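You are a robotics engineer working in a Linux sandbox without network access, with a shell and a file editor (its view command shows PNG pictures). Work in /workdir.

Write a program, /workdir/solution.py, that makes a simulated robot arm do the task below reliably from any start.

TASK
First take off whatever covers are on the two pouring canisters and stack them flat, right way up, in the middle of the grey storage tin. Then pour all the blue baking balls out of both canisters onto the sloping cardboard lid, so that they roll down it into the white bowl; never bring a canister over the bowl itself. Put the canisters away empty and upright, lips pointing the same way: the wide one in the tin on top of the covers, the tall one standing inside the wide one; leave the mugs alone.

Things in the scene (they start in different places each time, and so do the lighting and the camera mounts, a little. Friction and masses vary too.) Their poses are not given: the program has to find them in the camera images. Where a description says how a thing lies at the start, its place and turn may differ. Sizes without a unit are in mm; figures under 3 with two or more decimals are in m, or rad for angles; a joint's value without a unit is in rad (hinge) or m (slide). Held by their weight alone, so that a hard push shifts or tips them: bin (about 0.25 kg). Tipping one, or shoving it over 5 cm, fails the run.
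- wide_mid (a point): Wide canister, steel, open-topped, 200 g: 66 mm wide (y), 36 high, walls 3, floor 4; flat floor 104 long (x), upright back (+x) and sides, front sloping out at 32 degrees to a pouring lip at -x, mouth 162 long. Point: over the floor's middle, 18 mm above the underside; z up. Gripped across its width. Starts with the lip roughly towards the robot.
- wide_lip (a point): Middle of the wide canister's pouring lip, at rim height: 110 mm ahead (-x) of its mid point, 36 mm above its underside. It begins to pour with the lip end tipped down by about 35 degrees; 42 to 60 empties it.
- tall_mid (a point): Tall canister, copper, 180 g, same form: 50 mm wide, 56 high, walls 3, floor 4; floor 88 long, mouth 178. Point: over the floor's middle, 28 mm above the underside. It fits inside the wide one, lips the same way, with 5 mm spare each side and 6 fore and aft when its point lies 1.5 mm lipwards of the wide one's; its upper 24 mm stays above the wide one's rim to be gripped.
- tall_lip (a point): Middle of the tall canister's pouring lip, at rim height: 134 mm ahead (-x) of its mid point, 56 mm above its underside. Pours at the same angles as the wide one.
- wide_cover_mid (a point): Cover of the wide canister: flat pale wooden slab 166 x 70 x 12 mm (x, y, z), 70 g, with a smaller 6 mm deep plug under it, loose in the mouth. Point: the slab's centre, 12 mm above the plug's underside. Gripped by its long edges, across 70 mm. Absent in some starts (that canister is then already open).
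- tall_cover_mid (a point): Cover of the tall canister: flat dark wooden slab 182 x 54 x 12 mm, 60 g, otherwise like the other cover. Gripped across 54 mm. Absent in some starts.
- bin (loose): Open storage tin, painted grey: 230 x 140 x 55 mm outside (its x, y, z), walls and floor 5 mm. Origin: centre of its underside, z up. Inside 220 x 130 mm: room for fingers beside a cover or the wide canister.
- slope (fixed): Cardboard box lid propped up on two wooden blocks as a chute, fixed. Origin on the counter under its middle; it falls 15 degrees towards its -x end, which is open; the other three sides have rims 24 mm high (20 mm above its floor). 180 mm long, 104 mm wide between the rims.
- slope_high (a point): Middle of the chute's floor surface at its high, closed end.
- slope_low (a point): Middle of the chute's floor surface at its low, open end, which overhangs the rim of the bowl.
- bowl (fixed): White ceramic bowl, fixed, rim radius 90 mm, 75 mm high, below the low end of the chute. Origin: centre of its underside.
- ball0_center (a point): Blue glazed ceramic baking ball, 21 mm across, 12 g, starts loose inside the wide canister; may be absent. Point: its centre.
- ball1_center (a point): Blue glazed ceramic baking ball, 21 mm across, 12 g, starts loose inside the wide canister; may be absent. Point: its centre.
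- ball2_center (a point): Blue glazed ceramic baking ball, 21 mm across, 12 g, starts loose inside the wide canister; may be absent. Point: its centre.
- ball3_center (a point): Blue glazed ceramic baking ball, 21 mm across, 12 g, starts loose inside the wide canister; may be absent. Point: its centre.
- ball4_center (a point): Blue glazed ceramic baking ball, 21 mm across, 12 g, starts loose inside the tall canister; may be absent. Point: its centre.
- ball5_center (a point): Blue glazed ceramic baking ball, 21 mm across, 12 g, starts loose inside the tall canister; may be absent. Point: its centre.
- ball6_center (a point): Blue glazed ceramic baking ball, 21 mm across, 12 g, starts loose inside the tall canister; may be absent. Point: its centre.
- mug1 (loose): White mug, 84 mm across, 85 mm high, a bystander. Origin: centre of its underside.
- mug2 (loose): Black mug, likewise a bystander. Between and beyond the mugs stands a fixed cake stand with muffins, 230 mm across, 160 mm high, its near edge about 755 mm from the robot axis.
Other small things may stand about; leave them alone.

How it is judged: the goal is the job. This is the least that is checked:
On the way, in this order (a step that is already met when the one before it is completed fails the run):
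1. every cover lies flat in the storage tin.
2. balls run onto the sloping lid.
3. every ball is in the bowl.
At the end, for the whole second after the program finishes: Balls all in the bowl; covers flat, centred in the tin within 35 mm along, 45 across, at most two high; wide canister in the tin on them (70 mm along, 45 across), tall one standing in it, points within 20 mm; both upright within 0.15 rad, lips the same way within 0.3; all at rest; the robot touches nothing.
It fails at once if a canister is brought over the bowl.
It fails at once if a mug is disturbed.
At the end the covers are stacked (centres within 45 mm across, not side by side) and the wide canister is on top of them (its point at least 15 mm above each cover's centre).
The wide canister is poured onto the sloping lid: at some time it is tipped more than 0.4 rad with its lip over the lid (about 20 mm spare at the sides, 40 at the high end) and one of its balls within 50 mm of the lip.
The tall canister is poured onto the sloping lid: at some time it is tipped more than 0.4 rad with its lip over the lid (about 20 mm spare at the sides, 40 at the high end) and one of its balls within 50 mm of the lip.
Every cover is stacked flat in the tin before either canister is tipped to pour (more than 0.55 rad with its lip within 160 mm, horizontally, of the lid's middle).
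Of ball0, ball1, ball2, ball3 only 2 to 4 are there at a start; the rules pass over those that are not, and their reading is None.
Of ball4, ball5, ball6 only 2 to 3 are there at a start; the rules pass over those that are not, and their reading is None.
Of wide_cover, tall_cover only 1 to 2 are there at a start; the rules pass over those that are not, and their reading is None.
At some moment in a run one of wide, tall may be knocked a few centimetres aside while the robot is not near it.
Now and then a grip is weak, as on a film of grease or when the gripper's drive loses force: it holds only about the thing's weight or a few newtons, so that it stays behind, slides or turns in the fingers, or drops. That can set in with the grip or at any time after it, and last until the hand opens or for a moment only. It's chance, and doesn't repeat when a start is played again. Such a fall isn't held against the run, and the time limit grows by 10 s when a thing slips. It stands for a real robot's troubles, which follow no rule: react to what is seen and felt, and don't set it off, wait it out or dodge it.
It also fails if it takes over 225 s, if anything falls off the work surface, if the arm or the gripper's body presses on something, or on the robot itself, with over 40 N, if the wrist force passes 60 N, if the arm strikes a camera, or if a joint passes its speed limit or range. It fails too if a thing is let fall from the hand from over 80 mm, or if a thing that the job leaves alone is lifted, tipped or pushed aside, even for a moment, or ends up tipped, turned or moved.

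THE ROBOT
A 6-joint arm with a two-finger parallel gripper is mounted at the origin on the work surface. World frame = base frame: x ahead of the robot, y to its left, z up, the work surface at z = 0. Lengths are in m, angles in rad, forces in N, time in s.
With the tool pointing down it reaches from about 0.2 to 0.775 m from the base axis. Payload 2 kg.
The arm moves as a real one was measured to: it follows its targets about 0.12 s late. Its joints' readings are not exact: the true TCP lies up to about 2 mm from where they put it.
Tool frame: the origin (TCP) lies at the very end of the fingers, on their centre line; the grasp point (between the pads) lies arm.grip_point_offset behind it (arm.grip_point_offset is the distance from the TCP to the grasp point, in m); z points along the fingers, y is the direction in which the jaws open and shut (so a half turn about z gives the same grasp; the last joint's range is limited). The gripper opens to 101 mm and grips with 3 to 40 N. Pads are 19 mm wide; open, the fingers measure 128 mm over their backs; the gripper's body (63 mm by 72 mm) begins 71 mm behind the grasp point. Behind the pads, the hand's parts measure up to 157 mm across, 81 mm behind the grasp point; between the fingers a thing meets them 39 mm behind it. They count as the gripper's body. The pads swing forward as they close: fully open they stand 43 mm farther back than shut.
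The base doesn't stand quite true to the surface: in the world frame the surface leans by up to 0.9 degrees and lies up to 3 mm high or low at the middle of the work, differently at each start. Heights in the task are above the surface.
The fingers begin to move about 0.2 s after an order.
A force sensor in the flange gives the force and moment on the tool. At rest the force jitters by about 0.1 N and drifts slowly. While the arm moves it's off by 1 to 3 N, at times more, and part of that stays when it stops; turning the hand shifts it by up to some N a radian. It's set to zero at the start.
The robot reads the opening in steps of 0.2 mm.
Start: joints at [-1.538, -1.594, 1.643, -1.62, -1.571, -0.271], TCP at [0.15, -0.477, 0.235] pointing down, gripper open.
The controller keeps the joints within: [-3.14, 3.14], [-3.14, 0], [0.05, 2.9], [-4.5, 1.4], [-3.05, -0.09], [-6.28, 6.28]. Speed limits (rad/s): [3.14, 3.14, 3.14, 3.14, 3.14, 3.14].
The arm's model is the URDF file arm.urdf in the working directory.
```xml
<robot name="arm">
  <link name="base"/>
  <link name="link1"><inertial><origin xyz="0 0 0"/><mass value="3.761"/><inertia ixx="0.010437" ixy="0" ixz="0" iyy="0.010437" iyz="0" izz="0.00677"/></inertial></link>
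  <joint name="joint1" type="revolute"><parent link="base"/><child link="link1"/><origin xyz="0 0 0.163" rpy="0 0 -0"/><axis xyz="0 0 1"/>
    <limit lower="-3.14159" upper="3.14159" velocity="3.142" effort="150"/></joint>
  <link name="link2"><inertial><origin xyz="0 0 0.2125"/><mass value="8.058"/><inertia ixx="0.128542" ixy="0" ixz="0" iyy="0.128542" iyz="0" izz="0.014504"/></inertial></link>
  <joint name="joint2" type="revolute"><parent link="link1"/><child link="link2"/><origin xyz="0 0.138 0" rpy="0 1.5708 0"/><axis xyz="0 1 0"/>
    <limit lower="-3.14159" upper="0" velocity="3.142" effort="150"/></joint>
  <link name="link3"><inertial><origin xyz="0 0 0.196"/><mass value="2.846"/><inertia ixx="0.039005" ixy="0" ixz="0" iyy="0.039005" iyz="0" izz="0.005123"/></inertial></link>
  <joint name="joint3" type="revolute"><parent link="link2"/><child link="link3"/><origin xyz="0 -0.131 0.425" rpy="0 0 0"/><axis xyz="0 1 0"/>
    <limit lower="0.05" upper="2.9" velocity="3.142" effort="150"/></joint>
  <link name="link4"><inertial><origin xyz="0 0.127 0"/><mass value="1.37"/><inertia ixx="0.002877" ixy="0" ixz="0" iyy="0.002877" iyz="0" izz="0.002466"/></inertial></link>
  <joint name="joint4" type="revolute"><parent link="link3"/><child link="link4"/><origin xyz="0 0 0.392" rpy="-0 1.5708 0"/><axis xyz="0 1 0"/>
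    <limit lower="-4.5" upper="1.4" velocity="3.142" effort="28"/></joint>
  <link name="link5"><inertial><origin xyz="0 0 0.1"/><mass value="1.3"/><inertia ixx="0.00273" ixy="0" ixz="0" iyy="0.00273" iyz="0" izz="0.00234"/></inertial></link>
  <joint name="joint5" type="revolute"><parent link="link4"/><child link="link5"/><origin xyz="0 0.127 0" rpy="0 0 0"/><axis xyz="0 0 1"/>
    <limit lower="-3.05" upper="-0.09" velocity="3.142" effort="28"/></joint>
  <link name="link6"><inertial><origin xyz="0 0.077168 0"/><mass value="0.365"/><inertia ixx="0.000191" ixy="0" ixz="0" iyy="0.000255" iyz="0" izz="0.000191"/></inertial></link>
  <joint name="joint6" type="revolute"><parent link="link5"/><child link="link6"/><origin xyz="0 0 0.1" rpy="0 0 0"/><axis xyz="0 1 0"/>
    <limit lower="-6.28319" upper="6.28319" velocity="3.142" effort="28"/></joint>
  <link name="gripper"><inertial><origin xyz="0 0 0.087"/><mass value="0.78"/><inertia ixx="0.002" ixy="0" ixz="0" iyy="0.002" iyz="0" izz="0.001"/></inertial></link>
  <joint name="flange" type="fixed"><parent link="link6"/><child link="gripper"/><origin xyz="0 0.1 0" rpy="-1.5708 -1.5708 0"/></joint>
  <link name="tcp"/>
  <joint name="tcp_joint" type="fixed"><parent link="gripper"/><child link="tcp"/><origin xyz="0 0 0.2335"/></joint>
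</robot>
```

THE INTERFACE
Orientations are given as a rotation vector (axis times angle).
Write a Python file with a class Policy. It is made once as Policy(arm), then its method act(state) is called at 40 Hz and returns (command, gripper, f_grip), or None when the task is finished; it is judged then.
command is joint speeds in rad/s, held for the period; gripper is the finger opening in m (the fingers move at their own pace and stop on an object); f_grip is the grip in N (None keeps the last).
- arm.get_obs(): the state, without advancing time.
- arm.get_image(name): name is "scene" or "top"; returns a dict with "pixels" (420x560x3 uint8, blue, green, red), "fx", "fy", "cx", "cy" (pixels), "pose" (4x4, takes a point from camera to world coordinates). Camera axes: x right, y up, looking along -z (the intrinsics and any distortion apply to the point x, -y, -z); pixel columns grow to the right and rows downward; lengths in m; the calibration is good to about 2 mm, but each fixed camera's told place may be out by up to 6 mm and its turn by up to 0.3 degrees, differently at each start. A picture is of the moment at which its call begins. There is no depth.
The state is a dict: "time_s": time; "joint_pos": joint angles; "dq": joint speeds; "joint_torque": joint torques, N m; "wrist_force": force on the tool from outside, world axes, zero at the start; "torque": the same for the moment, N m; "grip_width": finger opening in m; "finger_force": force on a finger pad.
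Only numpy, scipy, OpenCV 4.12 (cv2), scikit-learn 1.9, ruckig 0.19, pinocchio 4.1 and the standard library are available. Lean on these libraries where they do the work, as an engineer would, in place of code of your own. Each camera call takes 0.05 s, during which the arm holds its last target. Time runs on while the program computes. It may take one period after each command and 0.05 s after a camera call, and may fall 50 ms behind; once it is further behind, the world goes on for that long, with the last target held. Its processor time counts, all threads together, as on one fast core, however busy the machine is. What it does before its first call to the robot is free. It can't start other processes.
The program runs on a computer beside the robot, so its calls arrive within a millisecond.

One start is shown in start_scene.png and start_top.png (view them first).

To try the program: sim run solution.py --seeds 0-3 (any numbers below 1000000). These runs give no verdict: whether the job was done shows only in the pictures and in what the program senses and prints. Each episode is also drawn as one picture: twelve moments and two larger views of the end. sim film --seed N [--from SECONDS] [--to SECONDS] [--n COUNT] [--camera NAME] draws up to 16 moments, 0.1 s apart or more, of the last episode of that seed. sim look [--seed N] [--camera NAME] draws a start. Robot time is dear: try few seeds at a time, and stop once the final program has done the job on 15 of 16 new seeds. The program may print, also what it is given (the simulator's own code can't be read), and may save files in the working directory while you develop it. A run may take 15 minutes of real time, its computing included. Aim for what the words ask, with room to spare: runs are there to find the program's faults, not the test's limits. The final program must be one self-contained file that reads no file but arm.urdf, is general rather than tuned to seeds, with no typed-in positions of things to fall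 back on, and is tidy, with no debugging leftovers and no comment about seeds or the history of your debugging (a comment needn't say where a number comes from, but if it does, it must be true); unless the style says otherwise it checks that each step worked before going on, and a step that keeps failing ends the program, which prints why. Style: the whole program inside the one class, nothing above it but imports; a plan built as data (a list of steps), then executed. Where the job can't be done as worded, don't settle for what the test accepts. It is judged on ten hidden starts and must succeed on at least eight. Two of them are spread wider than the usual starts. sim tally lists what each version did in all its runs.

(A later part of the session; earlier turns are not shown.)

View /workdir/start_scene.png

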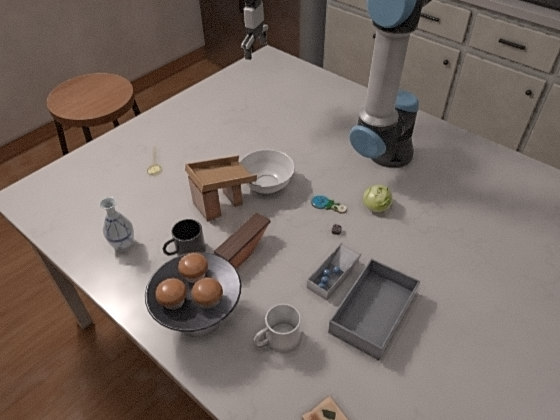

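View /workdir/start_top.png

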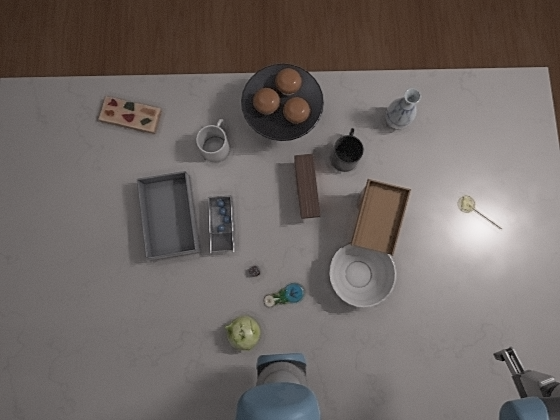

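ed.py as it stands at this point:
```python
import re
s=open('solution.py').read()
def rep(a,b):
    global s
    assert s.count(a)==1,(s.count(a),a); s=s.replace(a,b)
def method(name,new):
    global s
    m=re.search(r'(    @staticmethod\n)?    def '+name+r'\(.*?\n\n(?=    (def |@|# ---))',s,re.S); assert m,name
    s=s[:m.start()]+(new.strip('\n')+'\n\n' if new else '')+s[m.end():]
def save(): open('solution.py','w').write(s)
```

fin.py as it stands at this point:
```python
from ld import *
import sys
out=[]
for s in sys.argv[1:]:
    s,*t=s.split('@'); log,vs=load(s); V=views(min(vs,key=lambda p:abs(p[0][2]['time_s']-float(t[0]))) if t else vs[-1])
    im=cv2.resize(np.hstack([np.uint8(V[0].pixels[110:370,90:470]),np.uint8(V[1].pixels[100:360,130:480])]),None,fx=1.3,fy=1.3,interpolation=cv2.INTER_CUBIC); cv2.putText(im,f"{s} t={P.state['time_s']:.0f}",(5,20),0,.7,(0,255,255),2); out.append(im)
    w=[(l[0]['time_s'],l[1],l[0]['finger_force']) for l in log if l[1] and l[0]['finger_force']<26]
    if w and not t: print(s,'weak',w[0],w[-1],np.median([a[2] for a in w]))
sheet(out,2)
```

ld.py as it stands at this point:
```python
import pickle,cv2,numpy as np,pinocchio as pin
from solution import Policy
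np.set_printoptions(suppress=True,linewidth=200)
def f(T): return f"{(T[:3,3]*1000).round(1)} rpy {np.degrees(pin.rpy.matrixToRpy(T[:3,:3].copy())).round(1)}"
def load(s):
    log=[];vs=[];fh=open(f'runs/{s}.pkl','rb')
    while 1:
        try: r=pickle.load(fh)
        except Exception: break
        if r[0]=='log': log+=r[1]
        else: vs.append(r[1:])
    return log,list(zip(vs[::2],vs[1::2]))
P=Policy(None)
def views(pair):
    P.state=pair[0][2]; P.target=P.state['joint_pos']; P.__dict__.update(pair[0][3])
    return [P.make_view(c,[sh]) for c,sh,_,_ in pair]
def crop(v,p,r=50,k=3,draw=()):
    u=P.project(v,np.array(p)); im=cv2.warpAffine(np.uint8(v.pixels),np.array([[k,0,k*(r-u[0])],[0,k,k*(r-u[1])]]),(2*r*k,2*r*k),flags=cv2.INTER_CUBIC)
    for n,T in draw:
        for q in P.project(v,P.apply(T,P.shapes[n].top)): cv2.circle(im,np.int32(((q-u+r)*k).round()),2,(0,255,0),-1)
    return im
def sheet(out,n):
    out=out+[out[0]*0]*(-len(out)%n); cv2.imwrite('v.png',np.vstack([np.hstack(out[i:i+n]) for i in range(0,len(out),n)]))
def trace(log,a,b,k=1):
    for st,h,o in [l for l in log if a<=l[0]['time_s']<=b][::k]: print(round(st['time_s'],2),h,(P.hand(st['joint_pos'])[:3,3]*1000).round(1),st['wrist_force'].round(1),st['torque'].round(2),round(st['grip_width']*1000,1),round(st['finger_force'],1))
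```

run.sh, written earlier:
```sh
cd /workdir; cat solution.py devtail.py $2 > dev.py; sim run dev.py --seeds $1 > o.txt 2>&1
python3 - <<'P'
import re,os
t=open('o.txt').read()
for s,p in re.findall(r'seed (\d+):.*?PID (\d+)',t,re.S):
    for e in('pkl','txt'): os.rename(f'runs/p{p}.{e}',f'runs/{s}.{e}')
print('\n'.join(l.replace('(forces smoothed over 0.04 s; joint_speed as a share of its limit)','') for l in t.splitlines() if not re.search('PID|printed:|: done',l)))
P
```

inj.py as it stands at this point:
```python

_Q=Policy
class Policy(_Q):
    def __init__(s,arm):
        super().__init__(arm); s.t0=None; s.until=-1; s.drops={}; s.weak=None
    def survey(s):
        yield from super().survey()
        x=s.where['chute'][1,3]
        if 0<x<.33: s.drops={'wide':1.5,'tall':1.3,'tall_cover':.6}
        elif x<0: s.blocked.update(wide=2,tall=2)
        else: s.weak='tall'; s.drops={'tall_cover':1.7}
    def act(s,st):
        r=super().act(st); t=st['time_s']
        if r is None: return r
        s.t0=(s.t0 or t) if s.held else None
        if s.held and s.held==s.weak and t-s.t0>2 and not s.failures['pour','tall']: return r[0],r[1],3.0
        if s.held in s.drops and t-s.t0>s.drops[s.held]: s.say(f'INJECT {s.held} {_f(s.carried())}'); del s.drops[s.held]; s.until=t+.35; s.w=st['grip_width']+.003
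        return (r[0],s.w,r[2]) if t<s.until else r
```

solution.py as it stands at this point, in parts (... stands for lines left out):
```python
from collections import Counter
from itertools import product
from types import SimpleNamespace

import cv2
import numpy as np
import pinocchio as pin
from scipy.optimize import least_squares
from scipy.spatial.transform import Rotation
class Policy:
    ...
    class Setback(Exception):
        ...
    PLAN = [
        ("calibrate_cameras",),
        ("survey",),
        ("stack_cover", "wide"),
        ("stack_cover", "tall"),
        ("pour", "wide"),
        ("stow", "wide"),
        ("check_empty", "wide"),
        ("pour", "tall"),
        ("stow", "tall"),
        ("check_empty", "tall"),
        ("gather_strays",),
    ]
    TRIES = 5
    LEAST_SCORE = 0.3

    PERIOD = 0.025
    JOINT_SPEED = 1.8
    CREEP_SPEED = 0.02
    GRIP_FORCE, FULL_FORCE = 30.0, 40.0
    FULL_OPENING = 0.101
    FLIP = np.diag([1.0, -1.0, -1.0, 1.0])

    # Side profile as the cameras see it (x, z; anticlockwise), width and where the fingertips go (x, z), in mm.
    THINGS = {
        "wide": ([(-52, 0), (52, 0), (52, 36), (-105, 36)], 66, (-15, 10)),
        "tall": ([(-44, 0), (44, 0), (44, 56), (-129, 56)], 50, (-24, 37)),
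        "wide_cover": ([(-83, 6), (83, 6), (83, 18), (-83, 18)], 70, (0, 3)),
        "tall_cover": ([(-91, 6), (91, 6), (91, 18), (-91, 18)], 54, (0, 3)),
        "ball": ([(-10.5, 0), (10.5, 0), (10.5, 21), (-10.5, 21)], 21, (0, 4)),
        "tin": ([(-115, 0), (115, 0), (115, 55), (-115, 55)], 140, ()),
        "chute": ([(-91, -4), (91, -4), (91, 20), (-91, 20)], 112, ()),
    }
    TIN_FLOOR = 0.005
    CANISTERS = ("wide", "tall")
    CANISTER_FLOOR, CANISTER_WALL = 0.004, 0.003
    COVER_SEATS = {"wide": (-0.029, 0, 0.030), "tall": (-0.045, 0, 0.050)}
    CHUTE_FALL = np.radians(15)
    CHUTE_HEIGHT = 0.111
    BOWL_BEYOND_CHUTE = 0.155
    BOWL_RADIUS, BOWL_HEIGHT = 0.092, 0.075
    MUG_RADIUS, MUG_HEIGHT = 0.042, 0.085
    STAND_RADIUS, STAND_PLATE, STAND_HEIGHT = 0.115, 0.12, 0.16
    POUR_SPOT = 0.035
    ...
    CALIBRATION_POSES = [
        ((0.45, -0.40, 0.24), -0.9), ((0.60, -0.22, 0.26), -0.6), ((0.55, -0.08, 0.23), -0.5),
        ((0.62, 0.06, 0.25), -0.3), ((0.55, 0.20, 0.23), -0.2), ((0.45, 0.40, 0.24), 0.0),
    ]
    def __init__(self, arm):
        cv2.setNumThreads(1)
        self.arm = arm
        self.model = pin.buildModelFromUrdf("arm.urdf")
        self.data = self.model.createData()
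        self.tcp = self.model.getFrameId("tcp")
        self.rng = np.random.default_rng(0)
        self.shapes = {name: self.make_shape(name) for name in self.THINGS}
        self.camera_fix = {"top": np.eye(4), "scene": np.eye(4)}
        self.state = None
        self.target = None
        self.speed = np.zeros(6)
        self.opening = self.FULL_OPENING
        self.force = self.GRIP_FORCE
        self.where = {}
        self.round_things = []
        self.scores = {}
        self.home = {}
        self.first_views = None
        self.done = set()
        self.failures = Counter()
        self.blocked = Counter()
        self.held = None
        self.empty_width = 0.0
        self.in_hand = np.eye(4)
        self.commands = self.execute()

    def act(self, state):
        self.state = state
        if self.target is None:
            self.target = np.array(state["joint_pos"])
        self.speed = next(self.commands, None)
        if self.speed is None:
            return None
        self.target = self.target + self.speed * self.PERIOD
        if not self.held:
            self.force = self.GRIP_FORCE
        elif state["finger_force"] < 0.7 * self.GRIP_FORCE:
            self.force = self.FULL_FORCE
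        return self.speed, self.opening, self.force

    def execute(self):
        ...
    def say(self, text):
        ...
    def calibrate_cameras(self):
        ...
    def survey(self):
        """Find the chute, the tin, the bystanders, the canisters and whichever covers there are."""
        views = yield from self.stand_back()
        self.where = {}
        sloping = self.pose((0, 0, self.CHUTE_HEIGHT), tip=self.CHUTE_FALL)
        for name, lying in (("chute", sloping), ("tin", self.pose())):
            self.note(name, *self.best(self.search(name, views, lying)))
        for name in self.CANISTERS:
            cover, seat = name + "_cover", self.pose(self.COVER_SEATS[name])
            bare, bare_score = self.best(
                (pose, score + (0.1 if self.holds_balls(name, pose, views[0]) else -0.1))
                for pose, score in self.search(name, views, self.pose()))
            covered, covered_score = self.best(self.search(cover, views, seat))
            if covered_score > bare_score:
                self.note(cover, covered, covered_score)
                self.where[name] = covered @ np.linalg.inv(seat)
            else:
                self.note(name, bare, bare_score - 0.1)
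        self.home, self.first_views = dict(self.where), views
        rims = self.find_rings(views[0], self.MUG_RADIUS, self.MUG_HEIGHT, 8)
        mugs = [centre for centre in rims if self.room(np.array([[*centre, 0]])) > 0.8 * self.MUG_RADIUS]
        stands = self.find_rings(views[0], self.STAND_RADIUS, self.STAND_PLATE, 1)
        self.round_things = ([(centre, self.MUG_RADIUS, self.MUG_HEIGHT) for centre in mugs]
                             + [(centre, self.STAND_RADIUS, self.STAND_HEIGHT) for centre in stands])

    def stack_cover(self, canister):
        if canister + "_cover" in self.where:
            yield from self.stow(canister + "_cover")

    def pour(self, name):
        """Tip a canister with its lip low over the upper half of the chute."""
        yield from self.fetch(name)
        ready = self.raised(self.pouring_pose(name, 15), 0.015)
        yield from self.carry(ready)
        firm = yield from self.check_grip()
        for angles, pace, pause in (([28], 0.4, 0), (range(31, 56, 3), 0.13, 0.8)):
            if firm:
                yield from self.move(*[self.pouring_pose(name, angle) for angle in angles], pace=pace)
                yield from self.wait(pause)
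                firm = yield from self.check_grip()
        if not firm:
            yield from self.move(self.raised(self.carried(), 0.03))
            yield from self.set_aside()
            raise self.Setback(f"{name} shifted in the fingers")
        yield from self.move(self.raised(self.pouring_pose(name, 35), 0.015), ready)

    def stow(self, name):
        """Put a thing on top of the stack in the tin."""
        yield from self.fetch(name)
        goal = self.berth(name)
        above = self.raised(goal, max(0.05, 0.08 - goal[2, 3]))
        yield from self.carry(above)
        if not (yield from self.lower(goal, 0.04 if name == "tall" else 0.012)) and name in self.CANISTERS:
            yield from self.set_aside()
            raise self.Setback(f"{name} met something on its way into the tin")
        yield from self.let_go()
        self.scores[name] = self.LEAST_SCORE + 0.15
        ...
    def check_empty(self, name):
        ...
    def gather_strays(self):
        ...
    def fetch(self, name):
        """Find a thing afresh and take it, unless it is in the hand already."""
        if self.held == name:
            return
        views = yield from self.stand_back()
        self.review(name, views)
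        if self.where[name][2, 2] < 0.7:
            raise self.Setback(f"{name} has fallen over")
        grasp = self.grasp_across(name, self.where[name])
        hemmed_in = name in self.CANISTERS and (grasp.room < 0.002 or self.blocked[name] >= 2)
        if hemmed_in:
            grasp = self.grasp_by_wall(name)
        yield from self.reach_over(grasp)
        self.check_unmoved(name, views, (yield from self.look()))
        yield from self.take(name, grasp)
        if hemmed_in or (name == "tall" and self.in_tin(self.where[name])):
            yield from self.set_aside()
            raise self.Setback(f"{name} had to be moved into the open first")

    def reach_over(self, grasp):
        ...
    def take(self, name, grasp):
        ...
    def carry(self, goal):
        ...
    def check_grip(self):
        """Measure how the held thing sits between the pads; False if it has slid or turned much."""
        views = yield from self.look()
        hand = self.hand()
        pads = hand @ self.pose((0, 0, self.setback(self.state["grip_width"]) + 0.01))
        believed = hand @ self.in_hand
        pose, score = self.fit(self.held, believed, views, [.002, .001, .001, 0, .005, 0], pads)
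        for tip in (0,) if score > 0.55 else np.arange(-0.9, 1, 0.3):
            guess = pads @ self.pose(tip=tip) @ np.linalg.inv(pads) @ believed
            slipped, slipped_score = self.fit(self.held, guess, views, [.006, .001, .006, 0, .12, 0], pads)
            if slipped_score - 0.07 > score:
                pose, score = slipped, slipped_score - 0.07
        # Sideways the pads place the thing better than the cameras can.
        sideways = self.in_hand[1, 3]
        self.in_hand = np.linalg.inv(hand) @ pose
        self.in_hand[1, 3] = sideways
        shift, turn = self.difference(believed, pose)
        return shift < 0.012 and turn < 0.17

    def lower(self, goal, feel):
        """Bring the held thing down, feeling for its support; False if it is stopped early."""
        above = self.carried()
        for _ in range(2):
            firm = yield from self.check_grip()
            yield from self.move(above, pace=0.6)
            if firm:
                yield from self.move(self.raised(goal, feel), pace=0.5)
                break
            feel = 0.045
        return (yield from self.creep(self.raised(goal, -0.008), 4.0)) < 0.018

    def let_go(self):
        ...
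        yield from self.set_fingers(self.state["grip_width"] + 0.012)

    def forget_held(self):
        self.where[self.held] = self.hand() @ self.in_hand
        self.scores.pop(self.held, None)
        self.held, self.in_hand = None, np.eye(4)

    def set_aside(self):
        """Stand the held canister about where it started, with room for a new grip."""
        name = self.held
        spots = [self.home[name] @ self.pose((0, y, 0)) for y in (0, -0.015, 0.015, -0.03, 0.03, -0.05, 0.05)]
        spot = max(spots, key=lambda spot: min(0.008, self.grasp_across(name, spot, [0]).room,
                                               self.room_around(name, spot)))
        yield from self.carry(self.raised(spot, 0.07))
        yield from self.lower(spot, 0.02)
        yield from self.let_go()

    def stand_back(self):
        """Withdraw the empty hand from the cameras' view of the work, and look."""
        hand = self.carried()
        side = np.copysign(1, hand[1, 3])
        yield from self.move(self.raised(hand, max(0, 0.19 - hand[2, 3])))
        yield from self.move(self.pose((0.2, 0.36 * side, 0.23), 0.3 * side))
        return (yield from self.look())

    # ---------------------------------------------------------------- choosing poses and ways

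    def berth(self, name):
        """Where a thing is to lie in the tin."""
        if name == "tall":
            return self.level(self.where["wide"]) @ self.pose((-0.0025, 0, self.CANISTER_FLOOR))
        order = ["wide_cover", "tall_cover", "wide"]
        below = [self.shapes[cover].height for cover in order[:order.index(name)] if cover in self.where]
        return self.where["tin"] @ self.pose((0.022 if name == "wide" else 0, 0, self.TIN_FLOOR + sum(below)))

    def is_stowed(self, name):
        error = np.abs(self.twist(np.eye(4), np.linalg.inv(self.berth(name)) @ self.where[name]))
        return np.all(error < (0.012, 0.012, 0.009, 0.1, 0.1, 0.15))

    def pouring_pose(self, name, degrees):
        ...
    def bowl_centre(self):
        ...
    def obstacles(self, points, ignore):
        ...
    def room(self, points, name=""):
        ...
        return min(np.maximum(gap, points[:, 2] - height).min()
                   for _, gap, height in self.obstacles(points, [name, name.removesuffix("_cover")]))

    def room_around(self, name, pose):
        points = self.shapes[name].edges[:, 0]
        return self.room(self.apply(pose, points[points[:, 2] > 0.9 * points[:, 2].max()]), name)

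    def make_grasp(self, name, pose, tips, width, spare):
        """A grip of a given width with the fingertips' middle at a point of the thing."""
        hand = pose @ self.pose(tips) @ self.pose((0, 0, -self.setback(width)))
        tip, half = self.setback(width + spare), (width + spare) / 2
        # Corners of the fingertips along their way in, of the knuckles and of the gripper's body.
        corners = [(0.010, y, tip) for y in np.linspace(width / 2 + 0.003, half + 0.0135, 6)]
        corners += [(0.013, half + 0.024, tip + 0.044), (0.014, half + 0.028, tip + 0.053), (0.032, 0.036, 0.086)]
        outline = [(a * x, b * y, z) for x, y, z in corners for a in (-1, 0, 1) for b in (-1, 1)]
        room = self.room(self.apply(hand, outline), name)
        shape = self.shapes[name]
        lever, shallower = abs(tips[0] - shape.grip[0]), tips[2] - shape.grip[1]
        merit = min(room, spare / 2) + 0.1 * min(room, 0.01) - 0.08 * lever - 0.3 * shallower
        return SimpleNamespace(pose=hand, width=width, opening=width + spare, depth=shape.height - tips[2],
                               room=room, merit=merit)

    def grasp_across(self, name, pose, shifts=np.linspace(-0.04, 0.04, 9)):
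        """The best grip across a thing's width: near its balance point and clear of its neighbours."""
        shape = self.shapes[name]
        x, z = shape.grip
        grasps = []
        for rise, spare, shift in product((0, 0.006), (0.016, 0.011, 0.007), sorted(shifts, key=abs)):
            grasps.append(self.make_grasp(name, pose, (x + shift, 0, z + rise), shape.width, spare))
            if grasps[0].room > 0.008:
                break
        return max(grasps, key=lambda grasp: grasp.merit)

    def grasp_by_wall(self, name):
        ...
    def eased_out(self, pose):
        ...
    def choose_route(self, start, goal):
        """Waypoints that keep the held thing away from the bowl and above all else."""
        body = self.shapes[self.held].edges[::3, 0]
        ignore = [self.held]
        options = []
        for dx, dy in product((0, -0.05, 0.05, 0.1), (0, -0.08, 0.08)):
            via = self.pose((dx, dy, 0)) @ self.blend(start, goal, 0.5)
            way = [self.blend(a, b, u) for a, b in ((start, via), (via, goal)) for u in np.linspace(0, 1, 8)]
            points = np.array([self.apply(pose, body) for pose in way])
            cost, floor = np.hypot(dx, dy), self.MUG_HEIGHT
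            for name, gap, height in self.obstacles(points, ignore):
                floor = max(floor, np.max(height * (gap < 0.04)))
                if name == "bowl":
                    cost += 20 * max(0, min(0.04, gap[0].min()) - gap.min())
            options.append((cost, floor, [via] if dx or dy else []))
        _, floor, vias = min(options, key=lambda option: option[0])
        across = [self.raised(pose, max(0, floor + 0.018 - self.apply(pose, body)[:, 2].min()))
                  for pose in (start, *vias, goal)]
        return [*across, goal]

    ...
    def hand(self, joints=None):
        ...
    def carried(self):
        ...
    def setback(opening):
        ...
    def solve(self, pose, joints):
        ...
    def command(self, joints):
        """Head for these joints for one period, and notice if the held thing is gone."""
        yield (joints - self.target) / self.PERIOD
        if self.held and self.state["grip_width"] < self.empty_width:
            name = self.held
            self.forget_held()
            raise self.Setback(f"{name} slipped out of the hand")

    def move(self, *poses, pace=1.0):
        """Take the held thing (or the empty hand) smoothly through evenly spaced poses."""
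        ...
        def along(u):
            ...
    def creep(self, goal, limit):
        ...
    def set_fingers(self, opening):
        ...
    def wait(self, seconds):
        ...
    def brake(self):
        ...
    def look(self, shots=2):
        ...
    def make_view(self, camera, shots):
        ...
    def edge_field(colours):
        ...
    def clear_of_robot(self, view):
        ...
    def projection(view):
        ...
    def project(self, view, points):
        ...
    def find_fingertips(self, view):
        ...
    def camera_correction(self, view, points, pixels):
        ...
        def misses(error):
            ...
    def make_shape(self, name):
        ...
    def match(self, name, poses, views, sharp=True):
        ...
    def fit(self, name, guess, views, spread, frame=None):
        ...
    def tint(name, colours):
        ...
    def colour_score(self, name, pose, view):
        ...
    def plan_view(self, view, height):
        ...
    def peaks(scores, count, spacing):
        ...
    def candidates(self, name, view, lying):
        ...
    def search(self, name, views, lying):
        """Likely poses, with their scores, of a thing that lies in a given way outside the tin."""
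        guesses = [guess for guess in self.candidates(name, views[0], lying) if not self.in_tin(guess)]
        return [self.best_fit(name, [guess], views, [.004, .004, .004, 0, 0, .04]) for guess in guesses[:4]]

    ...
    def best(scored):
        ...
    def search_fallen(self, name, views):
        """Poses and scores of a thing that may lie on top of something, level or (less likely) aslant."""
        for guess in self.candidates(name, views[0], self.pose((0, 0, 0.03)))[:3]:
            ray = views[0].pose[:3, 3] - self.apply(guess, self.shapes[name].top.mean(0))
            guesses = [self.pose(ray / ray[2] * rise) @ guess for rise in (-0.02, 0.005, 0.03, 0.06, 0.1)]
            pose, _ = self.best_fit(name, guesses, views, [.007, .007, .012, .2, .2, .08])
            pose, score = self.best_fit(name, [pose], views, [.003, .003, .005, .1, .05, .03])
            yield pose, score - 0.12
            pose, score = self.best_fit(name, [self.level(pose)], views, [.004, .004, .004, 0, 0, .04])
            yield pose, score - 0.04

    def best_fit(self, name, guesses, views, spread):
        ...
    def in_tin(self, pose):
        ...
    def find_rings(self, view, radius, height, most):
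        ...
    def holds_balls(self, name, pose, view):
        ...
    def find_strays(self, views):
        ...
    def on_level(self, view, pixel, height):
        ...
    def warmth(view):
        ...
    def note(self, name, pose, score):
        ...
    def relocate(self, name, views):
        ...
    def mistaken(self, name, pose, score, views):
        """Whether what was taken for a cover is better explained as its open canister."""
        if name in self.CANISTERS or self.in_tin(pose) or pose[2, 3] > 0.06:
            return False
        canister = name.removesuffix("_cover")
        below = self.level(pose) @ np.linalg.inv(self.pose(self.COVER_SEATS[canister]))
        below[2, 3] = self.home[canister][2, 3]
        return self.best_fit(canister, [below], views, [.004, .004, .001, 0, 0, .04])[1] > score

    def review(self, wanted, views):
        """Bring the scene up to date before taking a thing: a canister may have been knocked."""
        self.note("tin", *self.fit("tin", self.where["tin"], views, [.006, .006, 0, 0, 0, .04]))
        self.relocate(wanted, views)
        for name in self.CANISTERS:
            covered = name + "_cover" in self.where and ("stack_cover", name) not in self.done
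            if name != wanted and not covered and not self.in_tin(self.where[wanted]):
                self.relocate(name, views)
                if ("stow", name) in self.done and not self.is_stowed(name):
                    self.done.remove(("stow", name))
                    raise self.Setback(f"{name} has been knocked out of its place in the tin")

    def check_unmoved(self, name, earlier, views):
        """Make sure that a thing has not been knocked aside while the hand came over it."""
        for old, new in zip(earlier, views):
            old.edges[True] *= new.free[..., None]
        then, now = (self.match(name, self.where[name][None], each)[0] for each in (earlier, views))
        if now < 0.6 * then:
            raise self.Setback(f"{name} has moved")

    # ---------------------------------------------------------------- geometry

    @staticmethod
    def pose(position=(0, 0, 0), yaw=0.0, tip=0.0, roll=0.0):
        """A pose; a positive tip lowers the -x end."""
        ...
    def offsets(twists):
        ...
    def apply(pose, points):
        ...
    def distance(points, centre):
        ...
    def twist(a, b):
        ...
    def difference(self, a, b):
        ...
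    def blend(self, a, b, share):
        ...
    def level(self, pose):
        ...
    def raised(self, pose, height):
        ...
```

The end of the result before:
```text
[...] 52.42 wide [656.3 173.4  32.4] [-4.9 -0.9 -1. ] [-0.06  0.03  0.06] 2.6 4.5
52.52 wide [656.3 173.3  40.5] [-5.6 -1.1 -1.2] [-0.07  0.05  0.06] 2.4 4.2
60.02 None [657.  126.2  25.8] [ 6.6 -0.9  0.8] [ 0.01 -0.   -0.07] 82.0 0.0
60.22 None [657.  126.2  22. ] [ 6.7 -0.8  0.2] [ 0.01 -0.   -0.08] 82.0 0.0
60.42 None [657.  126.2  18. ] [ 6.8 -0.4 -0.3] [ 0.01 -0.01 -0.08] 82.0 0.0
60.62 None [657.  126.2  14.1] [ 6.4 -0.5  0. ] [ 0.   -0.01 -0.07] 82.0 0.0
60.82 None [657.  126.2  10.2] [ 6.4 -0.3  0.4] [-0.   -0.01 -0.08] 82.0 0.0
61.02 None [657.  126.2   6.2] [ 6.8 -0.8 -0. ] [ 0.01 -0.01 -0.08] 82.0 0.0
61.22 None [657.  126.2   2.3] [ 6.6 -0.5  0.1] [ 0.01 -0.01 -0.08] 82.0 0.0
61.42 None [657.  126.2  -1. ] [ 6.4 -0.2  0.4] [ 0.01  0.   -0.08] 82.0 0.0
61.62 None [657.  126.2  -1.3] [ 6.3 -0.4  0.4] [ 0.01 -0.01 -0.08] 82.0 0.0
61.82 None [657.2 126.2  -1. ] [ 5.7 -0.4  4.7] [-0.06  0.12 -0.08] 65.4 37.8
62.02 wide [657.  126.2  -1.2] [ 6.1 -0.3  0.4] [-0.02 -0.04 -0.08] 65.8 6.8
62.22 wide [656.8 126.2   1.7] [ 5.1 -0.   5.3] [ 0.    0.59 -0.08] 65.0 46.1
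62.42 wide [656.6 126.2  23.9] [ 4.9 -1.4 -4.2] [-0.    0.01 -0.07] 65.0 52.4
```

```bash
cd /workdir; cat > e6.py <<'E'
from ed import *
rep('''        if not self.held:
            self.force = self.GRIP_FORCE
        elif state["finger_force"] < 0.7 * self.GRIP_FORCE:
            self.force = self.FULL_FORCE
''','''        weak = self.held and state["finger_force"] < 0.75 * self.GRIP_FORCE
        self.weak_for = self.weak_for + self.PERIOD if weak else 0.0
        if weak or not self.held:
            self.force = self.FULL_FORCE if weak else self.GRIP_FORCE
''')
rep("        self.empty_width = 0.0\n","        self.empty_width = 0.0\n        self.weak_for = 0.0\n        self.needs_firm_grip = False\n")
rep('''            raise self.Setback(f"{name} slipped out of the hand")
''','''            raise self.Setback(f"{name} slipped out of the hand")
        if self.needs_firm_grip and self.weak_for > 0.3:
            raise self.Setback(f"the grip on {self.held} has gone weak")
''')
rep("notice if the held thing is gone","notice if the grip fails")
method("pour",'''
    def pour(self, name):
        """Tip a canister with its lip low over the upper half of the chute."""
        yield from self.fetch(name)
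        ready = self.raised(self.pouring_pose(name, 15), 0.015)
        self.needs_firm_grip = True
        try:
            yield from self.carry(ready)
            for angles, pace, pause in (([], 1, 0), ([28], 0.4, 0), (range(31, 56, 3), 0.13, 0.6)):
                if angles:
                    yield from self.move(*[self.pouring_pose(name, angle) for angle in angles], pace=pace)
                yield from self.wait(pause)
                if not (yield from self.check_grip()):
                    raise self.Setback(f"{name} shifted in the fingers")
        except self.Setback:
            self.needs_firm_grip = False
            if self.held:
                yield from self.brake()
                yield from self.set_aside()
            raise
        self.needs_firm_grip = False
        yield from self.move(self.raised(self.pouring_pose(name, 35), 0.015), ready)
''')
rep('''            for angles, pace, pause in (([], 1, 0), ([28], 0.4, 0), (range(31, 56, 3), 0.13, 0.6)):
                if angles:
                    yield from self.move(*[self.pouring_pose(name, angle) for angle in angles], pace=pace)
                yield from self.wait(pause)
                if not (yield from self.check_grip()):
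                    raise self.Setback(f"{name} shifted in the fingers")
''','''            yield from self.require_grip()
            yield from self.move(self.pouring_pose(name, 28), pace=0.4)
            yield from self.require_grip()
            yield from self.move(*[self.pouring_pose(name, angle) for angle in range(31, 56, 3)], pace=0.13)
            yield from self.wait(0.6)
            yield from self.require_grip()
''')
rep("    def lower(",'''    def require_grip(self):
        if not (yield from self.check_grip()):
            raise self.Setback(f"{self.held} shifted in the fingers")

    def lower(''')
method("set_aside",'''
    def set_aside(self):
        """Stand the held canister where it was taken or about where it started, with room for a new grip."""
        name, home = self.held, self.home[self.held]
        spots = [home @ self.pose((0, y, 0)) for y in (0, -0.015, 0.015, -0.03, 0.03, -0.05, 0.05)]
        if abs(self.where[name][2, 3] - home[2, 3]) < 0.005:
            spots.insert(0, self.level(self.where[name]))
        spot = max(spots, key=lambda spot: self.room_to_grip(name, spot))
        yield from self.carry(self.raised(spot, 0.045))
        yield from self.lower(spot, 0.02)
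        yield from self.let_go()

    def drag_clear(self, name, press):
        """Press the shut fingers on a cover and slide it, with its canister if any, into the open."""
        pose = self.where[name]
        shift = max(self.shifts((0.015, 0.03, 0.045)), key=lambda shift: (
            self.room_to_grip(name, self.pose(shift) @ pose) - 0.03 * np.linalg.norm(shift)
            - 0.02 * self.distance(pose[:3, 3] + shift, self.home[name][:2, 3])))
        yield from self.move(self.raised(press.pose, 0.015))
        yield from self.wait(0.2)
        unloaded = self.state["wrist_force"][2]
        yield from self.creep(self.raised(press.pose, -0.008), 3.0)
        for stride in [np.zeros(3)] * 20 + [shift / 70] * 70:
            rise = 4e-6 * (self.state["wrist_force"][2] - unloaded - self.DRAG_FORCE)
            yield from self.command(self.solve(self.pose(stride + (0, 0, rise)) @ self.carried(), self.target))
        self.blocked[name] = 0
''')
rep("    GRIP_FORCE, FULL_FORCE = 30.0, 40.0\n","    GRIP_FORCE, FULL_FORCE, DRAG_FORCE = 30.0, 40.0, 9.0\n")
rep('''        hemmed_in = name in self.CANISTERS and (grasp.room < 0.002 or self.blocked[name] >= 2)
        if hemmed_in:
            grasp = self.grasp_by_wall(name)
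''','''        hemmed_in = grasp.room < 0.002 or self.blocked[name] >= 2
        if hemmed_in:
            grasp = self.grasp_by_wall(name) if name in self.CANISTERS else self.press_on_top(name)
''')
rep('''        yield from self.take(name, grasp)
        if hemmed_in or (name == "tall" and self.in_tin(self.where[name])):
            yield from self.set_aside()
''','''        if hemmed_in and name not in self.CANISTERS:
            yield from self.drag_clear(name, grasp)
            raise self.Setback(f"{name} had to be slid into the open first")
        yield from self.take(name, grasp)
        if hemmed_in or (name == "tall" and self.in_tin(self.where[name])):
            yield from self.set_aside()
''')
rep("    def make_grasp(",'''    def room_to_grip(self, name, pose):
        """Clearance of a thing at a pose and of the hand gripping it, up to what is ample."""
        return min(0.007, self.grasp_across(name, pose, [0]).room, self.room_around(name, pose))

    def make_grasp(''')
rep("shifts=np.linspace(-0.04, 0.04, 9)):","shifts=np.linspace(-1, 1, 11)):")
rep("        grasps = []\n","        span = 0.04 if name in self.CANISTERS else 0.07\n        grasps = []\n")
rep("(x + shift, 0, z + rise)","(x + shift * span, 0, z + rise)")
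method("eased_out",'''
    def press_on_top(self, name):
        """Where to put the shut fingers on a cover that lies too close to something."""
        presses = [self.make_grasp(name, self.where[name], (x, y, self.shapes[name].height), 0, 0)
                   for x, y in product((0, -0.03, 0.03), (0, -0.012, 0.012))]
        return max(presses, key=lambda press: press.merit)

    def eased_out(self, pose):
        """A pose close by from which the held thing can rise without scraping a neighbour."""
        if self.held not in self.CANISTERS or self.room_around(self.held, pose) > 0.005:
            return pose
        shift = max(self.shifts((0, 0.008, 0.016, 0.03, 0.045)), key=lambda shift: (
            min(0.007, self.room_around(self.held, self.pose(shift) @ pose)) - 0.1 * np.linalg.norm(shift)))
        return self.raised(self.pose(shift) @ pose, 0.003)

    @staticmethod
    def shifts(lengths):
        """Level shifts of the given lengths in twelve directions."""
        return [length * np.array([np.cos(angle), np.sin(angle), 0])
                for length in lengths for angle in np.arange(12) * np.pi / 6]
''')
rep('''        body = self.shapes[self.held].edges[::3, 0]
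''','''        if self.distance(start[:3, 3], goal[:2, 3]) < 0.004 and self.difference(start, goal)[1] < 0.05:
            return [goal]
        body = self.shapes[self.held].edges[::3, 0]
''')
save()
E
python3 e6.py; python3 - <<'E'
s=open('inj.py').read()
s=s.replace("{'wide':1.5,'tall':1.3,'tall_cover':.6}","{'wide':1.27}; s.weak='tall'").replace("wide=2,tall=2","wide_cover=2,tall_cover=2").replace("t-s.t0>2 ","t-s.t0>(.3 if s.where['chute'][1,3]<.33 else 6.5) ")
open('inj.py','w').write(s)
E
bash run.sh 7-9 inj.py | cut -c1-160; python3 fin.py 7 8 9; sed -n '/survey: done/,/stack_cover tall: done/p' runs/8.txt | grep "note.*cover"; sed -n '/check_empty wide/,$p' runs/9.txt | grep -v tin
```

View /workdir/v.png

```text
seed 7: ran (104.94 s, 7.32 s of it while the program computed)
  peaks : {'wrist_N': 13.77, 'joint_speed': 0.54}
      35.0 s  INJECT wide [629.2 103.8 178.5] rpy [-0.  -0.1 22.8]
      35.8 s  pour wide: wide slipped out of the hand
      73.4 s  pour tall: the grip on tall has gone weak
seed 8: ran (114.46 s, 7.63 s of it while the program computed)
  peaks : {'wrist_N': 12.93, 'joint_speed': 0.51}
      18.9 s  stack_cover wide: wide_cover had to be slid into the open first
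      44.0 s  stack_cover tall: tall_cover had to be slid into the open first
seed 9: ran (124.86 s, 6.83 s of it while the program computed)
  peaks : {'wrist_N': 17.29, 'joint_speed': 0.56}
      18.5 s  INJECT tall_cover [ 532.8 -157.1   97. ] rpy [-0.  -0.   4.9]
      19.1 s  stack_cover tall: tall_cover slipped out of the hand
      28.8 s  stack_cover tall: tall_cover had to be slid into the open first
      93.0 s  pour tall: the grip on tall has gone weak
seed 7 drawn, picture: /workdir/pics/film_52_7.png
seed 8 drawn, picture: /workdir/pics/film_52_8.png
seed 9 drawn, picture: /workdir/pics/film_52_9.png
3 run
7 weak (35.2583, 'wide', 0.0) (72.8, 'tall', 3.9632968604564667) 4.063048884272575
8 weak (27.0167, 'wide_cover', 18.666600286960602) (27.2167, 'wide_cover', 7.608105540275574) 8.355376124382019
9 weak (18.7, 'tall_cover', 0.0) (92.4417, 'tall', 3.789854496717453) 4.167913869023323
  12.5 note wide_cover [643.7 127.9  29.7] rpy [ -0.    0.  -13.2] 0.64
  21.5 note wide_cover [628.1 127.9  30. ] rpy [  0.  -0. -13.] 0.61
  35.3 note wide_cover [549.9 437.3   7. ] rpy [ 0.  -0.   9.8] 0.8
  35.7 note tall_cover [534.3 -15.8  49.2] rpy [ 0.  -0.  11.3] 0.69
  46.5 note tall_cover [535.5 -31.1  49.6] rpy [-0.   0.  10.7] 0.67
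  60.7 note tall_cover [550.4 437.6  22.9] rpy [ 0.  -0.   9.9] 0.56
  71.6 ## check_empty wide: done
  72.0 note tall [492.4 165.7  -2. ] rpy [  0.    0.  -13.4] 0.65
  72.0 note wide [ 578.  -331.5   23. ] rpy [ 0.  -0.   9.6] 0.73
  74.3 grasp tall [-24.    0.   29.3] rpy [ 0. -0.  0.] 0.066 0.0788
  81.3 inhand tall [-24.3  -0.   29.7] rpy [ 0.  -0.1 -0. ]
  82.3 inhand tall [-23.6  -0.   29.9] rpy [ 0.  -0.2  0. ]
  88.3 inhand tall [-19.4  -0.   36.8] rpy [  0.  -10.9   0. ]
  89.2 inhand tall [-19.3  -0.   35.7] rpy [  0. -11.   0.]
  92.5 put tall [-0.  -0.   0.4] rpy [ 0.  0. -0.] goal [492.4 165.7  -2. ] rpy [  0.    0.  -13.4]
  93.0 ## pour tall: the grip on tall has gone weak
  95.4   search tall [491.9 165.6  -1.4] rpy [  0.   -0.  -13.9] [0.66 0.56 0.53 0.26]
  95.4 note tall [491.8 165.5  -2. ] rpy [ -0.   -0.  -13.8] 0.66
  95.4 note wide [ 578.  -331.5   23. ] rpy [ 0.  -0.   9.6] 0.73
  98.2 grasp tall [-24.    0.   29.3] rpy [0. 0. 0.] 0.066 0.0784
 105.2 inhand tall [-24.4  -0.   29.9] rpy [-0.  -0.1  0. ]
 106.1 inhand tall [-23.8  -0.   29.9] rpy [-0.  -0.2  0. ]
 110.8 inhand tall [-24.1  -0.   29. ] rpy [-0.  -0.2  0. ]
 112.5 ## pour tall: done
 116.4 inhand tall [-23.   -0.   28.7] rpy [ 0.  -0.1 -0. ]
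 119.9 put tall [-0.   0.   1.4] rpy [-0. -0.  0.] goal [ 575.5 -331.9   27. ] rpy [ 0.  -0.   9.6]
 122.6 note tall [ 579.1 -333.    24.3] rpy [ 0.   0.  10.1] 0.57
 122.6 ## stow tall: done
 123.0 ## check_empty tall: done
 123.4 ## gather_strays: done
```

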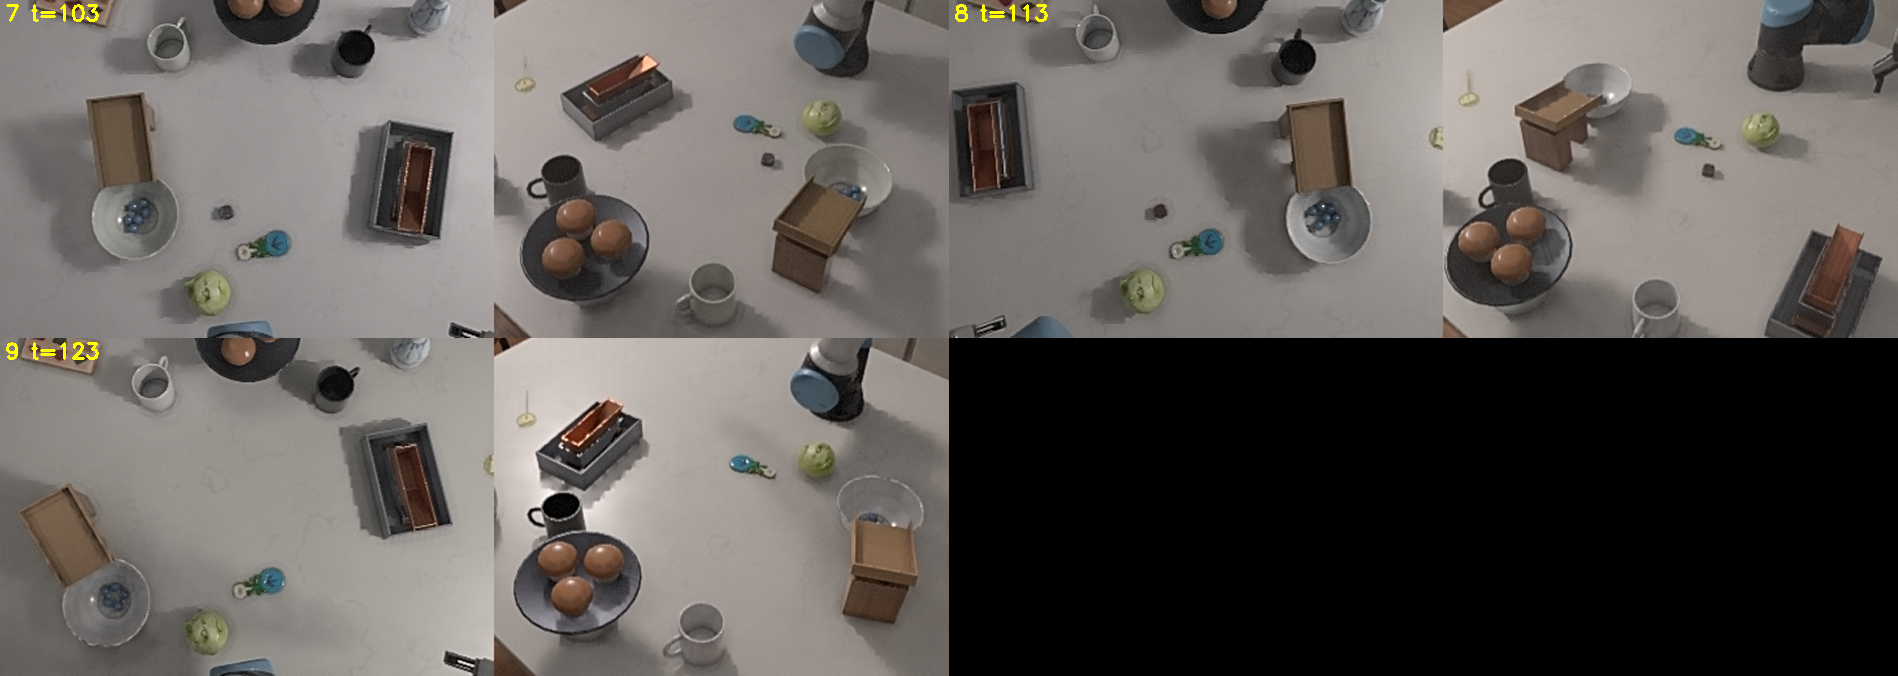

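```bash
cd /workdir; cat > e7.py <<'E'
from ed import *
rep("from itertools","from contextlib import suppress\nfrom itertools")
rep('''                yield from self.brake()
                yield from self.set_aside()
''','''                yield from self.brake()
                if self.carried()[2, 0] > 0.3:  # tip it back first, so that no ball misses the chute
                    yield from self.move(self.raised(self.carried(), 0.015))
                    yield from self.move(self.raised(ready, 0.015))
                yield from self.set_aside()
''')
method("review",'''
    def review(self, wanted, views):
        """Bring the scene up to date before taking a thing: a canister may have been knocked."""
        self.note("tin", *self.fit("tin", self.where["tin"], views, [.006, .006, 0, 0, 0, .04]))
        self.relocate(wanted, views)
        if self.in_tin(self.where[wanted]):
            return
        for name in self.CANISTERS:
            cover = name + "_cover"
            covered = cover in self.where and ("stack_cover", name) not in self.done
            visible = cover if covered else name
            if visible != wanted:
                with suppress(self.Setback):  # the wanted thing may have fallen on it
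                    self.relocate(visible, views)
            if covered and abs(self.where[cover][2, 3] - self.home[cover][2, 3]) < 0.004:
                self.where[name] = self.under(name, self.where[cover])
            if ("stow", name) in self.done and not self.is_stowed(name):
                self.done.remove(("stow", name))
                raise self.Setback(f"{name} has been knocked out of its place in the tin")
''')
rep("    def berth(",'''    def under(self, canister, cover_pose):
        """A canister's pose, given that of the cover seated on it."""
        return self.level(cover_pose) @ np.linalg.inv(self.pose(self.COVER_SEATS[canister]))

    def berth(''')
rep("covered @ np.linalg.inv(seat)","self.under(name, covered)")
rep("below = self.level(pose) @ np.linalg.inv(self.pose(self.COVER_SEATS[canister]))","below = self.under(canister, pose)")
rep("        if now < 0.6 * then:\n","""        pose, score = self.fit(name, self.where[name], views, [.02, .006, 0, 0, 0, .04])
        if now < 0.6 * then or (score > now + 0.06 and now < 0.9 * then
                                and self.difference(pose, self.where[name])[0] > 0.006):
""")
rep("[.006, .001, .006, 0, .12, 0]","[.009, .001, .006, 0, .12, 0]")
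import ed
ed.s=ed.s.replace("[.004, .004, .004, 0, 0, .04]","self.LEVEL_DOUBT")
rep("    LEAST_SCORE = 0.3\n","    LEAST_SCORE = 0.3\n    LEVEL_DOUBT = [.004, .004, .004, 0, 0, .04]\n")
save()
E
python3 e7.py; cat > inj2.py <<'E'

_Q=Policy
class Policy(_Q):
    def pour(s,n):
        if n=='tall' and not hasattr(s,'sp'):
            yield from s.fetch(n); s.sp=1
            T=s.where[n]@s.pose((-.044,0,.03))
            yield from s.move(T@s.pose(tip=.5)@s.pose((.044,0,0)),pace=.5); yield from s.move(T@s.pose(tip=.72)@s.pose((.044,0,0)),pace=.1); yield from s.wait(1); s.say('INJECT spill')
        yield from super().pour(n)
E
bash run.sh 18 inj2.py; bash run.sh 100-103; python3 fin.py 18 100 101 102 103; python3 - <<'E'
from ld import *
for s in (0,8,9,23,18,100,101,102,103):
    log,vs=load(s); V=views(vs[-1]); c=P.find_rings(V[0],.09,.075,1); g=9
    for st,h,o in log[::3]:
        if h in P.CANISTERS:
            sh=P.shapes[h]; T=P.hand(st['joint_pos'])@P.pose((-sh.grip[0],0,P.setback(sh.width)-sh.grip[1])); g=min(g,P.distance(P.apply(T,sh.edges[:,0]),P.bowl_centre()).min()-.09)
    print(s,'bowl err',(np.array(c)-P.bowl_centre()).round(3) if c else None,'min gap',round(g,3))
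E
```

View /workdir/v.png

```text
seed 18: ran (108.88 s, 5.71 s of it while the program computed)
  peaks : {'wrist_N': 11.57, 'joint_speed': 0.54}
      77.7 s  INJECT spill
      98.3 s  gather_strays: a spilled ball lies where the hand cannot go
      98.9 s  gather_strays: a spilled ball lies where the hand cannot go
     105.3 s  gather_strays: the hand met something on its way to ball
     106.6 s  gather_strays: a spilled ball lies where the hand cannot go
     107.2 s  gather_strays: a spilled ball lies where the hand cannot go
     107.6 s  giving up: gather_strays failed 5 times
seed 18 drawn, picture: /workdir/pics/film_53_18.png
1 run
seed 100: ran (79.14 s, 3.79 s of it while the program computed)
  peaks : {'wrist_N': 11.4, 'joint_speed': 0.51}
seed 101: ran (78.09 s, 3.44 s of it while the program computed)
  peaks : {'wrist_N': 18.02, 'joint_speed': 0.53}
seed 102: ran (80.35 s, 3.3 s of it while the program computed)
  peaks : {'wrist_N': 13.17, 'joint_speed': 0.5}
seed 103: ran (96.46 s, 5.78 s of it while the program computed)
  peaks : {'wrist_N': 11.21, 'joint_speed': 0.54}
seed 100 drawn, picture: /workdir/pics/film_57_100.png
seed 101 drawn, picture: /workdir/pics/film_57_101.png
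seed 102 drawn, picture: /workdir/pics/film_57_102.png
seed 103 drawn, picture: /workdir/pics/film_57_103.png
4 run
18 weak (33.1583, 'tall_cover', 11.384606659412384) (73.7, 'tall', 7.587376534938812) 11.358489766716957
102 weak (17.1917, 'wide_cover', 21.520586013793945) (22.9167, 'wide_cover', 13.362567528965883) 13.655586317181587
0 bowl err None min gap 0.054
8 bowl err [[0.498 0.266]] min gap 0.063
9 bowl err [[ 0.008 -0.009]] min gap 0.024
23 bowl err [[0.01  0.005]] min gap 0.034
18 bowl err [[ 0.006 -0.004]] min gap 0.066
100 bowl err [[-0.001  0.007]] min gap 0.043
101 bowl err [[0.005 0.003]] min gap 0.065
102 bowl err [[ 0.004 -0.004]] min gap 0.054
103 bowl err None min gap 0.078
```

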